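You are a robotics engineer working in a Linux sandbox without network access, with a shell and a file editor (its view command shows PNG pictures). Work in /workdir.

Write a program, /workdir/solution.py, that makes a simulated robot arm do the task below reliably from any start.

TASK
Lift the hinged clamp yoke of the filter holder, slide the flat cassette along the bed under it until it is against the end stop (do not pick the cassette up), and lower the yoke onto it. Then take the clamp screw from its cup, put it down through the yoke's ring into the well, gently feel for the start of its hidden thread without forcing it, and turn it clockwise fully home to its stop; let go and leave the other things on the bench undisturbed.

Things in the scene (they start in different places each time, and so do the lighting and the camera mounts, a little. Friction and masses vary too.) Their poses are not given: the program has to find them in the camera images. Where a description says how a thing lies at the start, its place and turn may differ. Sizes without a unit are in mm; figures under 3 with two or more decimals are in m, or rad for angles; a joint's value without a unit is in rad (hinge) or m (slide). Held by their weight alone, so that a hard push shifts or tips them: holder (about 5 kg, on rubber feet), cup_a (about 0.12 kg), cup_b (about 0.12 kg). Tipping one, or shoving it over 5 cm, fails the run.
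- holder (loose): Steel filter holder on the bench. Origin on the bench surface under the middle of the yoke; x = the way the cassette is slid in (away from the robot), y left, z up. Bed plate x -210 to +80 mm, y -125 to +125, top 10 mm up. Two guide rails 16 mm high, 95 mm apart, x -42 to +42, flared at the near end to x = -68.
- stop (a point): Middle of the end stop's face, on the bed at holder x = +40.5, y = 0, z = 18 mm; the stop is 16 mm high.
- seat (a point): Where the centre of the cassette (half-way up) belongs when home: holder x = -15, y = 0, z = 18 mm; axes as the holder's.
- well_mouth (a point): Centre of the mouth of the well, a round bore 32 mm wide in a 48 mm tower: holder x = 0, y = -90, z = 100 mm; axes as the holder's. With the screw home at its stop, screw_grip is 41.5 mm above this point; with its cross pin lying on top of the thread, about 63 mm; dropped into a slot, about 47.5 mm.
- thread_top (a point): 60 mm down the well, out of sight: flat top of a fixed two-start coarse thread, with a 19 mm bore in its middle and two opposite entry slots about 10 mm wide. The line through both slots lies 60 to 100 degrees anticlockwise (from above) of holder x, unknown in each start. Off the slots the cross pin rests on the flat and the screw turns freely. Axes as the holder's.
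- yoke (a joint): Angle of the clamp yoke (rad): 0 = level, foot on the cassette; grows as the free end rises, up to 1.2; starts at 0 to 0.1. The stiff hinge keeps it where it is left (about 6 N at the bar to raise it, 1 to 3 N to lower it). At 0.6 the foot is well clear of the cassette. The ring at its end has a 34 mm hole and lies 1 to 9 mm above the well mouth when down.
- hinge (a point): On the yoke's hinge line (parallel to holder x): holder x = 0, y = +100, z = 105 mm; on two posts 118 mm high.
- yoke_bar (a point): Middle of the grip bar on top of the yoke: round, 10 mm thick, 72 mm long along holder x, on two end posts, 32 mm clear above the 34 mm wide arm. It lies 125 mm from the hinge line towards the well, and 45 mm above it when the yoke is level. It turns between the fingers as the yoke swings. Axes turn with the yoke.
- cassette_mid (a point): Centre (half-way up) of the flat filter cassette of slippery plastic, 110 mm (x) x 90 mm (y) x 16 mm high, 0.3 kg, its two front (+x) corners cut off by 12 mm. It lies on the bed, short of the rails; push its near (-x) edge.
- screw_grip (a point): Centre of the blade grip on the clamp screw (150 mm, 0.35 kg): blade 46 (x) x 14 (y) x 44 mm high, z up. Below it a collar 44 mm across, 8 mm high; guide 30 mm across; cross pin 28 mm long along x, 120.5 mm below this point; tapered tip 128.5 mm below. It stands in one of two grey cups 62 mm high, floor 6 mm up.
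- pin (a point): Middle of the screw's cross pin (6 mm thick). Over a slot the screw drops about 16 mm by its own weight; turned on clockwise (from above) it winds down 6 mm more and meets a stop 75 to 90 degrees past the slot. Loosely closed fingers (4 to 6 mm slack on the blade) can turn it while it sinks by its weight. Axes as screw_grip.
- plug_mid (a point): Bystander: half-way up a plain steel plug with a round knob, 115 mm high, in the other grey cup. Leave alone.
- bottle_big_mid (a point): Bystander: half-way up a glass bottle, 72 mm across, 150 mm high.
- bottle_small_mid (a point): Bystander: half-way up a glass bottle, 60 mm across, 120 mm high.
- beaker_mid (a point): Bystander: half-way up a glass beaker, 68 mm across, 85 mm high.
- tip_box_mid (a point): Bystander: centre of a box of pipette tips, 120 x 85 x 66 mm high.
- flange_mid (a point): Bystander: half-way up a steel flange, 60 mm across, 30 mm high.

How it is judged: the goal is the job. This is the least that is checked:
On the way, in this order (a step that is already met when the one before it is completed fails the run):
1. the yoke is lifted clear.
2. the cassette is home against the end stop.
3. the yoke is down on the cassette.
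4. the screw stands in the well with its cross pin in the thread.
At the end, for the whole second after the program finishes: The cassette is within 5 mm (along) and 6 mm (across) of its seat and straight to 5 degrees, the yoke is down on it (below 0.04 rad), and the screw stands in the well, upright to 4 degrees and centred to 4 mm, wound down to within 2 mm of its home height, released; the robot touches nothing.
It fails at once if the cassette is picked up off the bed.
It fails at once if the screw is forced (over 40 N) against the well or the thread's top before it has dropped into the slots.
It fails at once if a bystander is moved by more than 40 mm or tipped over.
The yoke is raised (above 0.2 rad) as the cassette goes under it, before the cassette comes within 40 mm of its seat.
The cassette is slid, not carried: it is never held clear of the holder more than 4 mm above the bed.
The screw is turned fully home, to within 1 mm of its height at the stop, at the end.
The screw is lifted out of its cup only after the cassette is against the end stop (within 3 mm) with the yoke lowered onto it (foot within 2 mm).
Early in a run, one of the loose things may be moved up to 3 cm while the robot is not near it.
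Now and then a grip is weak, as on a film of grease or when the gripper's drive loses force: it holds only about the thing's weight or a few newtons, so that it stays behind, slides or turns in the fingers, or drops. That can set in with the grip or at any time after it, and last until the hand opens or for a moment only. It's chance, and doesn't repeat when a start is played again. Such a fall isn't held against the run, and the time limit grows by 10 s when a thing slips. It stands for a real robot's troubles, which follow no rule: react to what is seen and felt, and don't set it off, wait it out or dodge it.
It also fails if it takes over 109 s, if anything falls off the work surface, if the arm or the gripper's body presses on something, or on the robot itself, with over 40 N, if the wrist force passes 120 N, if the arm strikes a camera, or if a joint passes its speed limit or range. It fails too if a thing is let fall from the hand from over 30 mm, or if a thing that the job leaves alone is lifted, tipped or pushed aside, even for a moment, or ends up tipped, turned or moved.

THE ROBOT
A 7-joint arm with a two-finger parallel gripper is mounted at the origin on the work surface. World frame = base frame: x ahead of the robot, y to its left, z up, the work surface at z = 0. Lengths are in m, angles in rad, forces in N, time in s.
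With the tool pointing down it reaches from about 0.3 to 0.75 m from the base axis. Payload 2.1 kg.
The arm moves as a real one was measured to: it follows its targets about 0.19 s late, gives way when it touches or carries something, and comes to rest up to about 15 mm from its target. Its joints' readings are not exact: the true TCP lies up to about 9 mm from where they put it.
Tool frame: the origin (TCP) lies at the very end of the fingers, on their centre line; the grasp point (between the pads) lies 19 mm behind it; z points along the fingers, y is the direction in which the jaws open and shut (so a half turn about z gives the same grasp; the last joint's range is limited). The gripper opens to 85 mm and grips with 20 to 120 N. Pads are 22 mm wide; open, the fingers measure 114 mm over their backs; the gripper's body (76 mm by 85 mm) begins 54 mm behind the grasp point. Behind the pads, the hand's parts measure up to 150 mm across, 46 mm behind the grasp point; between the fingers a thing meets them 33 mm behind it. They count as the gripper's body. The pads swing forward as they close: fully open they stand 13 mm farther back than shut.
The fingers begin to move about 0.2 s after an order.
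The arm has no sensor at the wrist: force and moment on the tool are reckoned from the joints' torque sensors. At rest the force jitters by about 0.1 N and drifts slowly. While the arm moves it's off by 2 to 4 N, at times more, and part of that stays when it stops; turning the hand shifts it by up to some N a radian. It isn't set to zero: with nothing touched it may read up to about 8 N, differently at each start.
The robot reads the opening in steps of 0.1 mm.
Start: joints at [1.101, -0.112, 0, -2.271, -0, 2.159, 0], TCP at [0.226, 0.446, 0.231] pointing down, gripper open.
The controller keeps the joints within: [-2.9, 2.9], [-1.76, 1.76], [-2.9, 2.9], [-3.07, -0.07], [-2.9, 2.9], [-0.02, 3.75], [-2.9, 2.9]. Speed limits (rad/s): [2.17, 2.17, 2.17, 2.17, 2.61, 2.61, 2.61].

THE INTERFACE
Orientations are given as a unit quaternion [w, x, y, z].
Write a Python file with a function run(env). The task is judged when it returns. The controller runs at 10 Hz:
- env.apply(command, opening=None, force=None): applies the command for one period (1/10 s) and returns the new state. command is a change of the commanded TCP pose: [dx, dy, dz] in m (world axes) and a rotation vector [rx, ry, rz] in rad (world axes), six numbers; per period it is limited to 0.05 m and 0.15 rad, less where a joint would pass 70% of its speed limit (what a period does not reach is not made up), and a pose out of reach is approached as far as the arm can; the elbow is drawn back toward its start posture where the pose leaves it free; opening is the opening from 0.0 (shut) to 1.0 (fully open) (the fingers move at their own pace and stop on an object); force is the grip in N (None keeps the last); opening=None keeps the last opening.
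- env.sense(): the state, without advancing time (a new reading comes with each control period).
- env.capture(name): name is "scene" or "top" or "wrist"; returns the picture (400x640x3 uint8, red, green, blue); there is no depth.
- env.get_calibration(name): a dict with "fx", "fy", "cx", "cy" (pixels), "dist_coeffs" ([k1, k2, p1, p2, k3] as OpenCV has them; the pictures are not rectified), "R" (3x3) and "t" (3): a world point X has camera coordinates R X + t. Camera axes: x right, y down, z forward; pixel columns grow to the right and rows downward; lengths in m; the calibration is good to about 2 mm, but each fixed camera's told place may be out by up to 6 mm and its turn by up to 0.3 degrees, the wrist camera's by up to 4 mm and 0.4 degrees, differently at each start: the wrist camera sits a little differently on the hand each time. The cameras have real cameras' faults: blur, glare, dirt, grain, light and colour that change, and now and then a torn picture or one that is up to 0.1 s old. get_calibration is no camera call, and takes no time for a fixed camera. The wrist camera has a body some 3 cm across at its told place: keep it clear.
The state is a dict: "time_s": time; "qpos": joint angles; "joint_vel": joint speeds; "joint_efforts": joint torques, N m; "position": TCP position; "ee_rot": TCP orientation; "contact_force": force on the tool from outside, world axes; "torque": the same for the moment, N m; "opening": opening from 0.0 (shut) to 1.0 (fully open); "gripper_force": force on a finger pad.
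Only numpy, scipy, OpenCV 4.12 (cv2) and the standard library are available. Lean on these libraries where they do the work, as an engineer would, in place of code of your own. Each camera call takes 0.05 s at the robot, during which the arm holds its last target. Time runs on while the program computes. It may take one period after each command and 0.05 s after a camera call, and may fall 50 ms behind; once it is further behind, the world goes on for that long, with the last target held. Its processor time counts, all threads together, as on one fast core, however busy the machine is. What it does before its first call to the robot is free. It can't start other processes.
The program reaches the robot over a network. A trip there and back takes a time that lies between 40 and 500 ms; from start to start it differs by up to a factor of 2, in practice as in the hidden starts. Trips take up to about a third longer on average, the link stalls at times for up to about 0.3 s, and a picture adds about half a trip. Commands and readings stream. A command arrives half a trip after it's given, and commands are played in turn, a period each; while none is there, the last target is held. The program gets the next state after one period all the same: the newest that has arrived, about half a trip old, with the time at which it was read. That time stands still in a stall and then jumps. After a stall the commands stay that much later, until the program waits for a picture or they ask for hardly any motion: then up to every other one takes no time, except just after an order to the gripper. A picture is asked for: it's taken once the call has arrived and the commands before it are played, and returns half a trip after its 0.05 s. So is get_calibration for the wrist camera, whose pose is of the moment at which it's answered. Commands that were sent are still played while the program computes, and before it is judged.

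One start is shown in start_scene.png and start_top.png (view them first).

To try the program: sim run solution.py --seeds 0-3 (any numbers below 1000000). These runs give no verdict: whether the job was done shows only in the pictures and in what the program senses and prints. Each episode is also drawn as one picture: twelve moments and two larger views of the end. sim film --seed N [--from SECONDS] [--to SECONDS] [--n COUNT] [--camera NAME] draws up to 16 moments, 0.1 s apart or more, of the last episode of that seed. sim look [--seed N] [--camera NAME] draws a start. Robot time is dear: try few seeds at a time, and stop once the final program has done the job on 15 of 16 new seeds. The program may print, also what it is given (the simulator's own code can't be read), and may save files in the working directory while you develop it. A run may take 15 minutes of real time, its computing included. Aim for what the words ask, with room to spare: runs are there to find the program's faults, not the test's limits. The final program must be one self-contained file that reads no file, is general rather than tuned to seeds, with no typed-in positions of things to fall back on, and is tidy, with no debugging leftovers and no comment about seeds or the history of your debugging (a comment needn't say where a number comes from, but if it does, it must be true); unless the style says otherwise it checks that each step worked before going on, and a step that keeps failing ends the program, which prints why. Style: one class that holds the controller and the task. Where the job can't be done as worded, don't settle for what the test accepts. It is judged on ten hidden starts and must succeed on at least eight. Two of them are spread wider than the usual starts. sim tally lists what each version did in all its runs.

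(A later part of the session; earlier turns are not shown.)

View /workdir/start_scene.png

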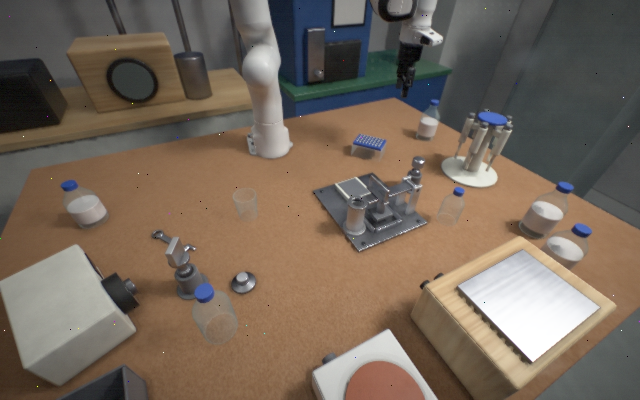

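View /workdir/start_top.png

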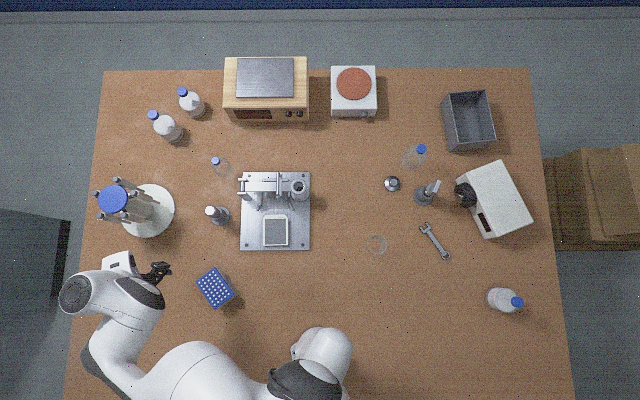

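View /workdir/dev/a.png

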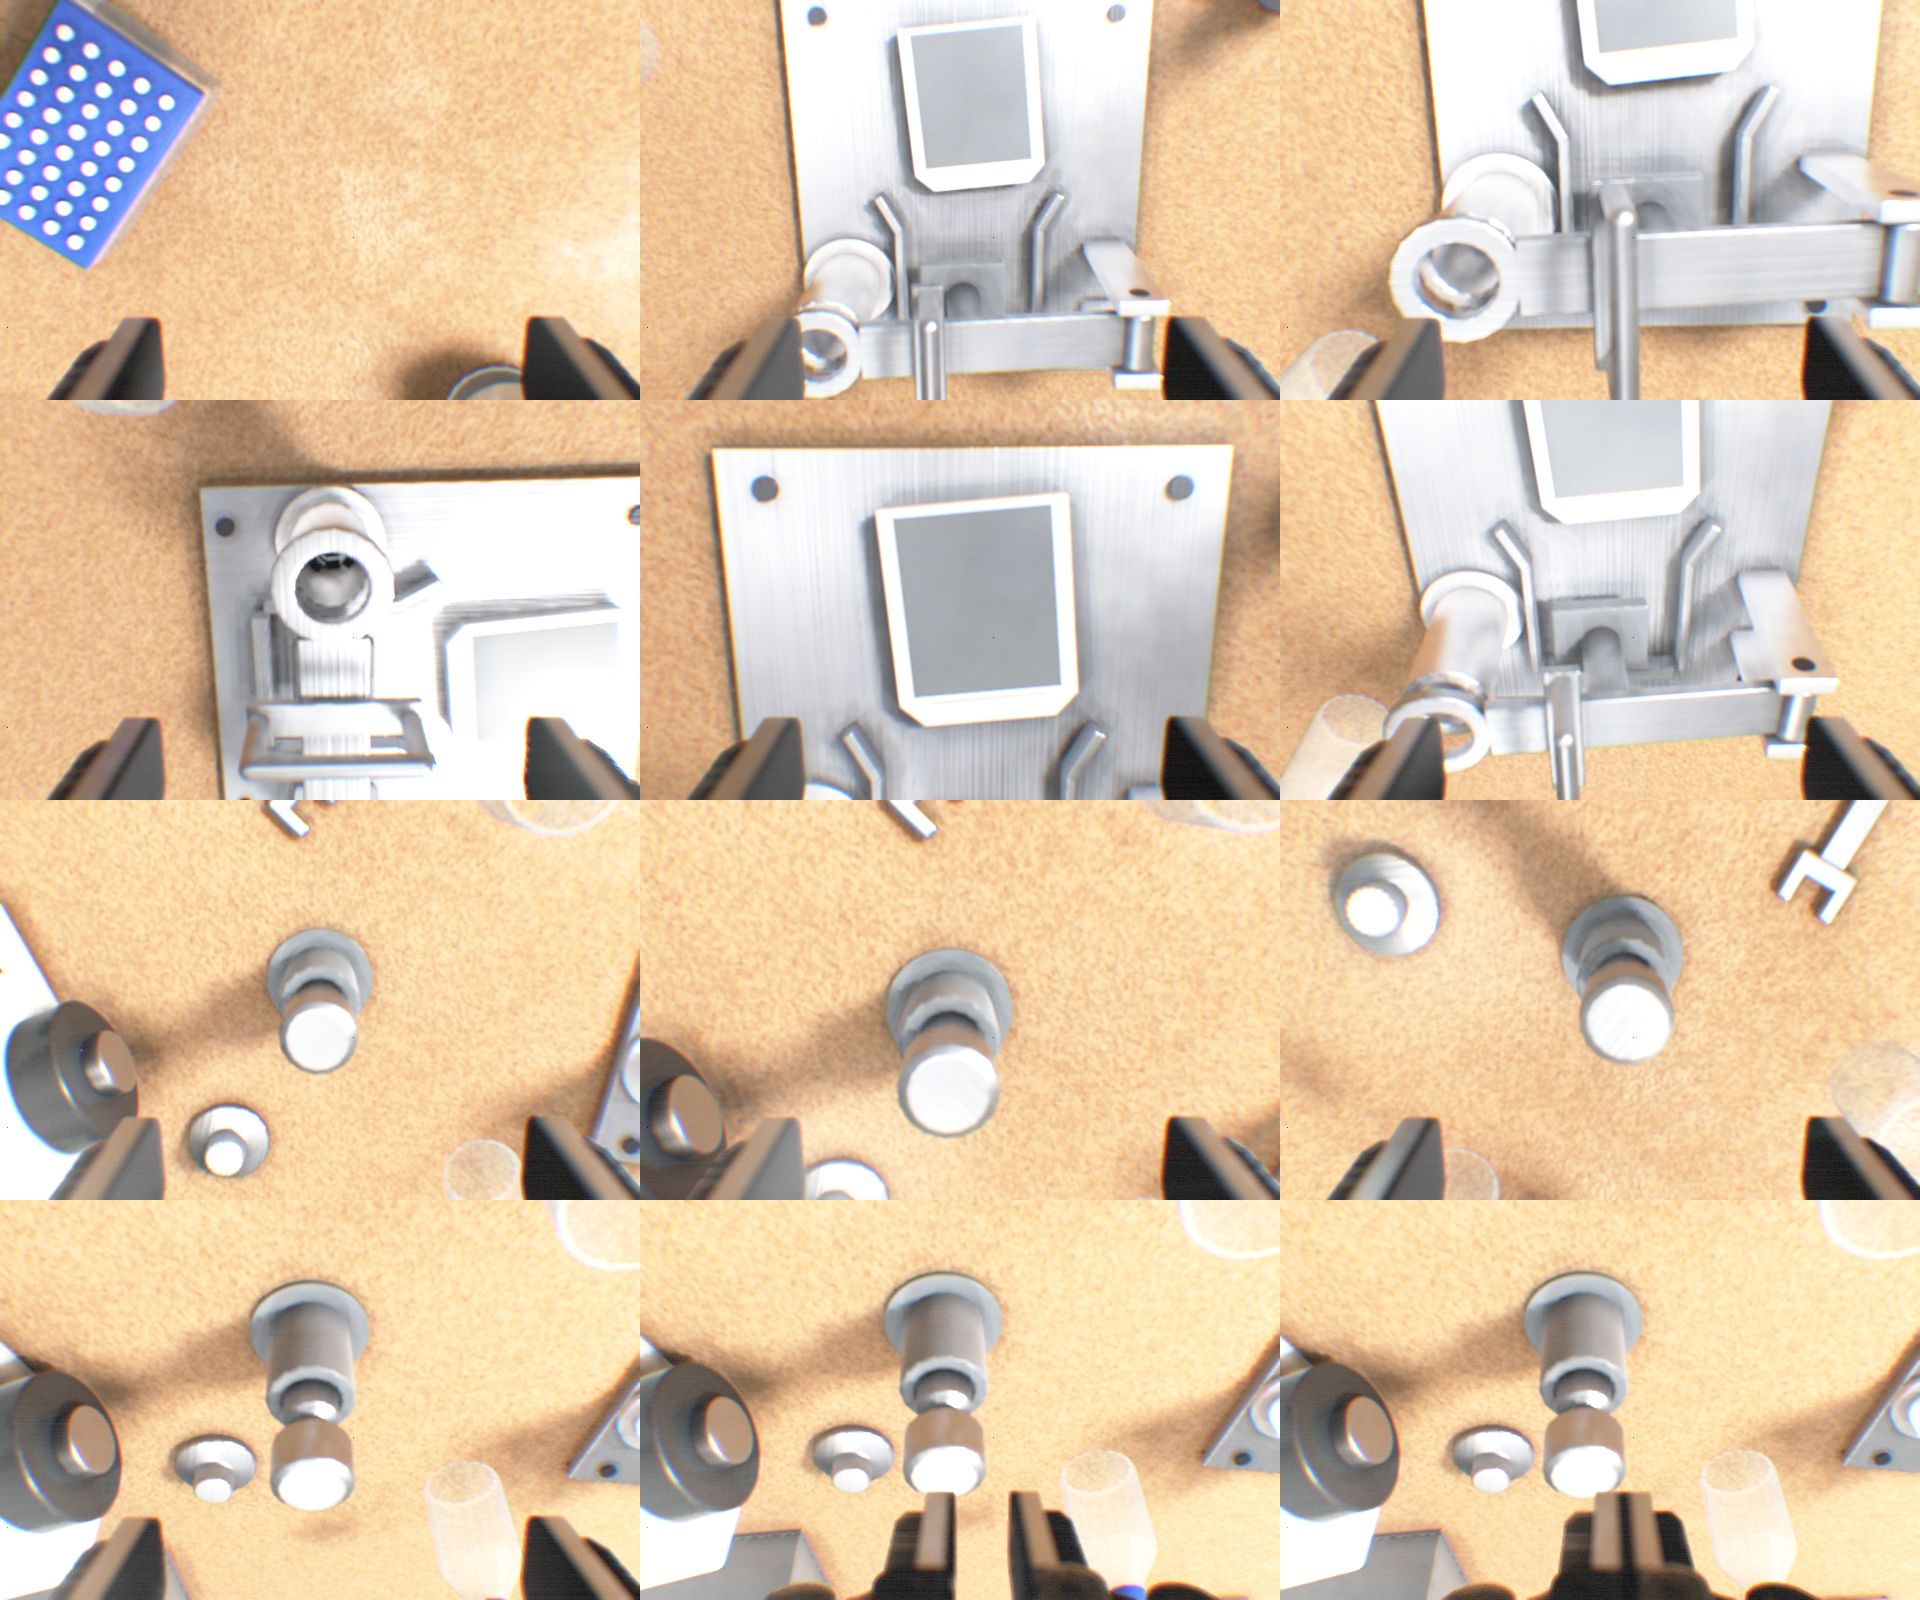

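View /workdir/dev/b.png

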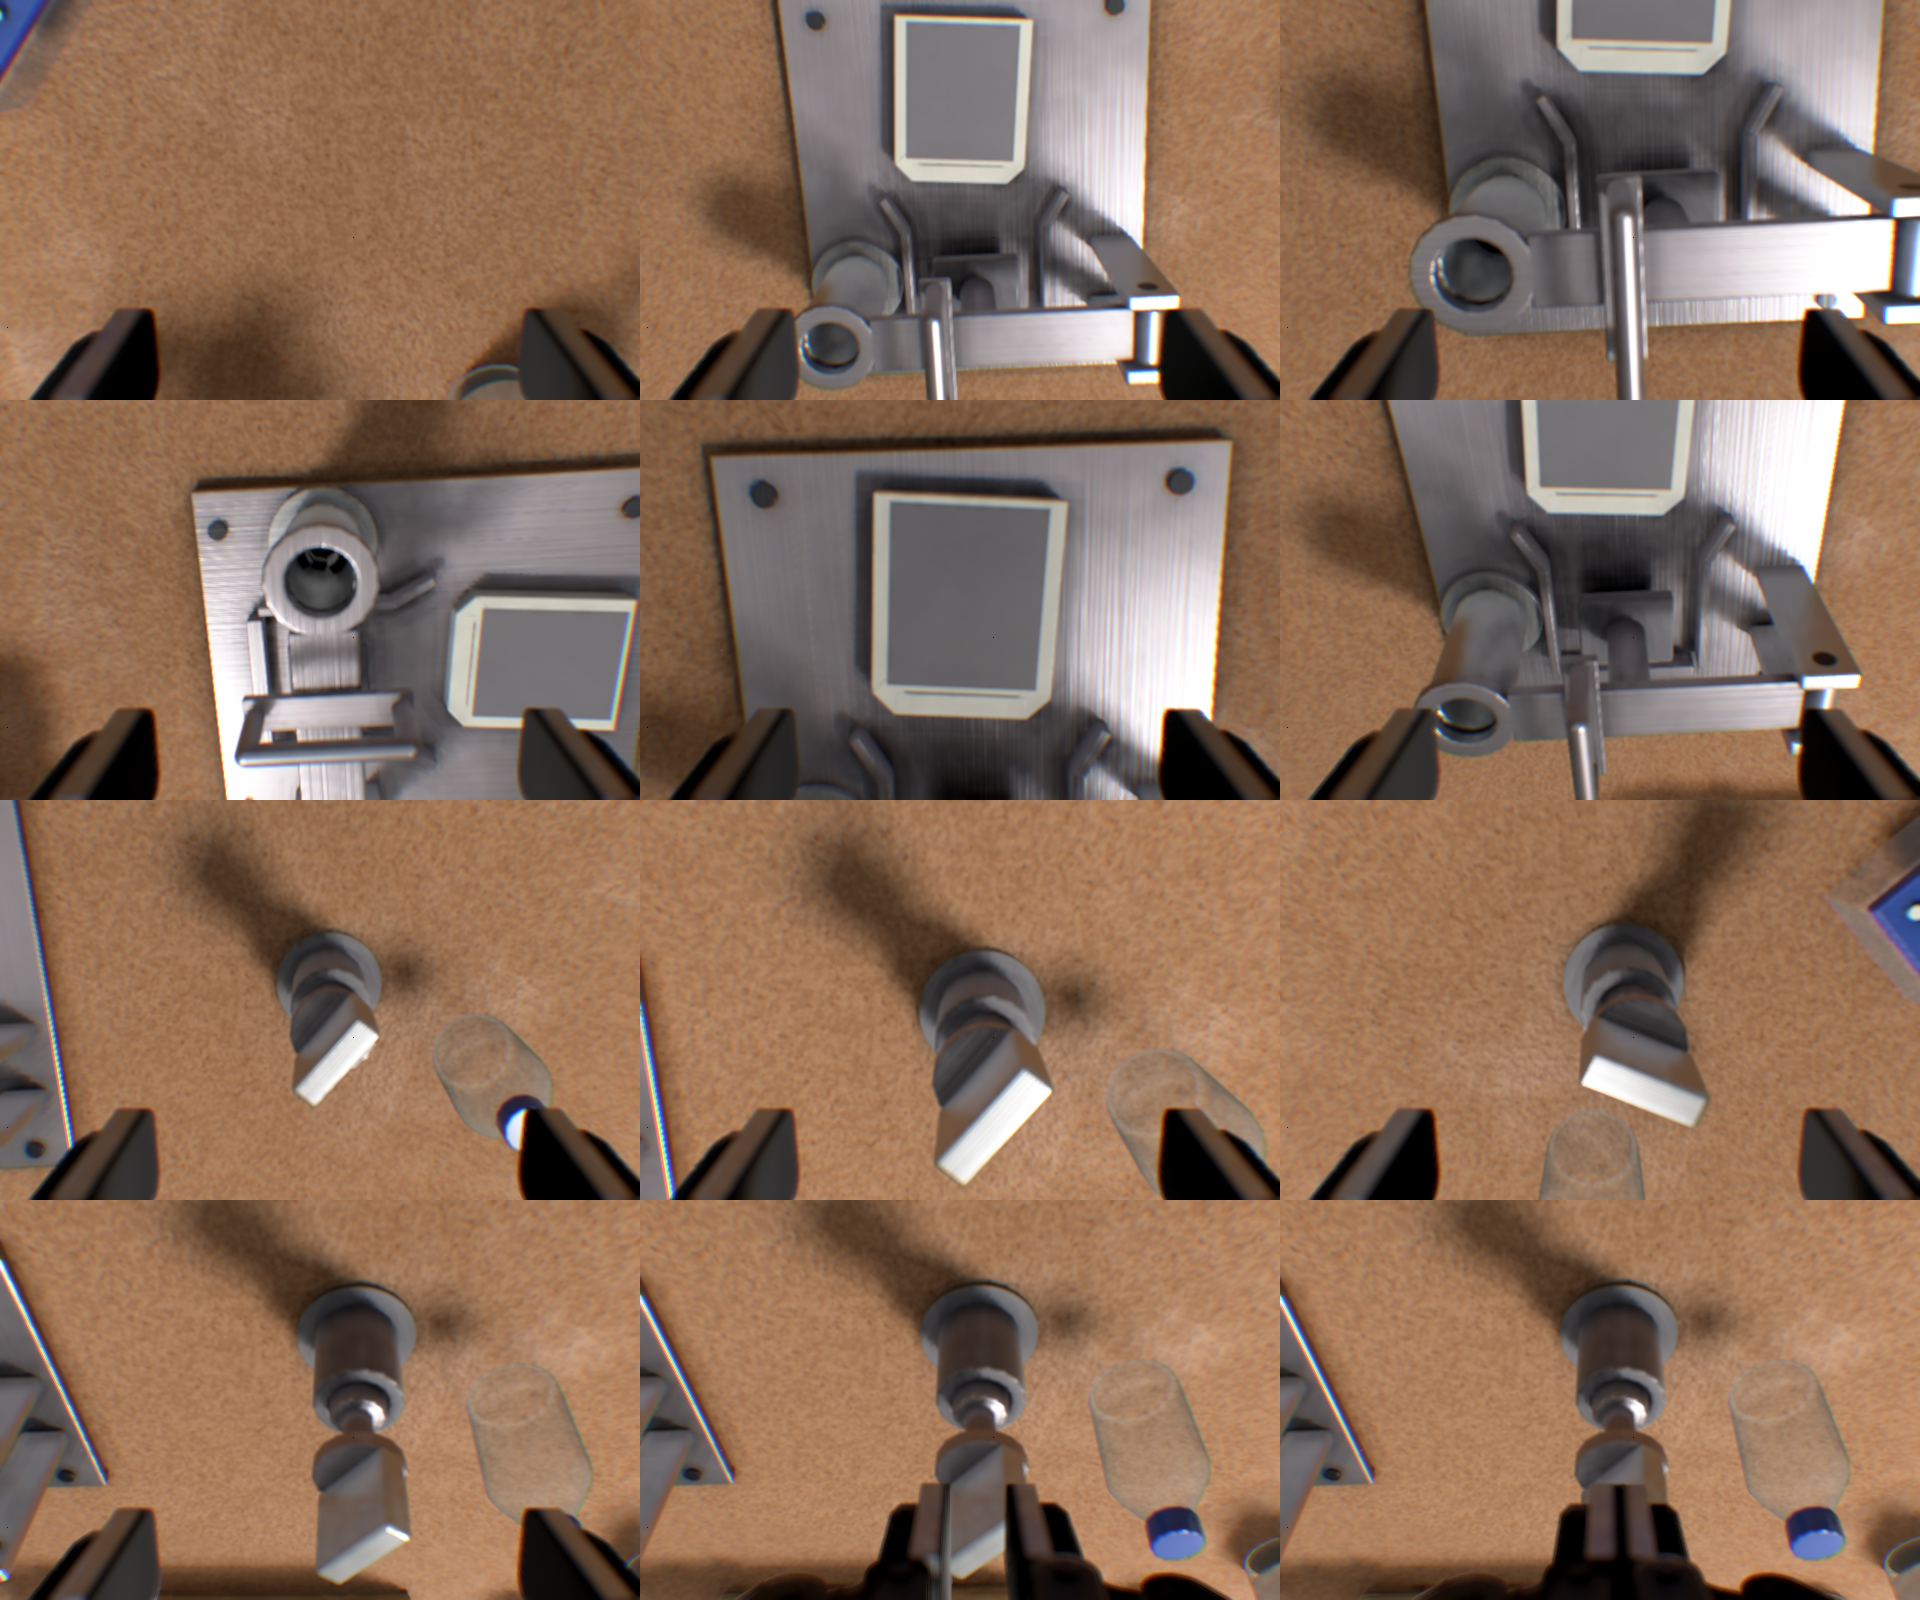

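```bash
cd /workdir; cat > dev/t4.py <<'E'
import pickle,glob,numpy as np,cv2,os
d=pickle.load(open('dev/logs/p1_0.581.pkl','rb'));P={p['tag']:p['im'] for p in d['pics']}
z=lambda im,f:cv2.resize(im,None,fx=f,fy=f,interpolation=cv2.INTER_CUBIC)
g=lambda im:(255*(im/255.)**.7).astype(np.uint8)
cv2.imwrite('dev/a.png',g(np.vstack([z(P['h2'][60:400,170:500],2.7)[:900,:880],z(P['h4'][100:400,130:600],2)[:,:880]]))[...,::-1])
cv2.imwrite('dev/b.png',g(np.hstack([z(P['s3'][70:400,280:440],3.5),z(P['s1'][70:400,260:430],3.5),z(P['s2'][70:400,270:440],3.5)]))[...,::-1])
E
python3 dev/t4.py
```

View /workdir/dev/a.png

View /workdir/dev/b.png

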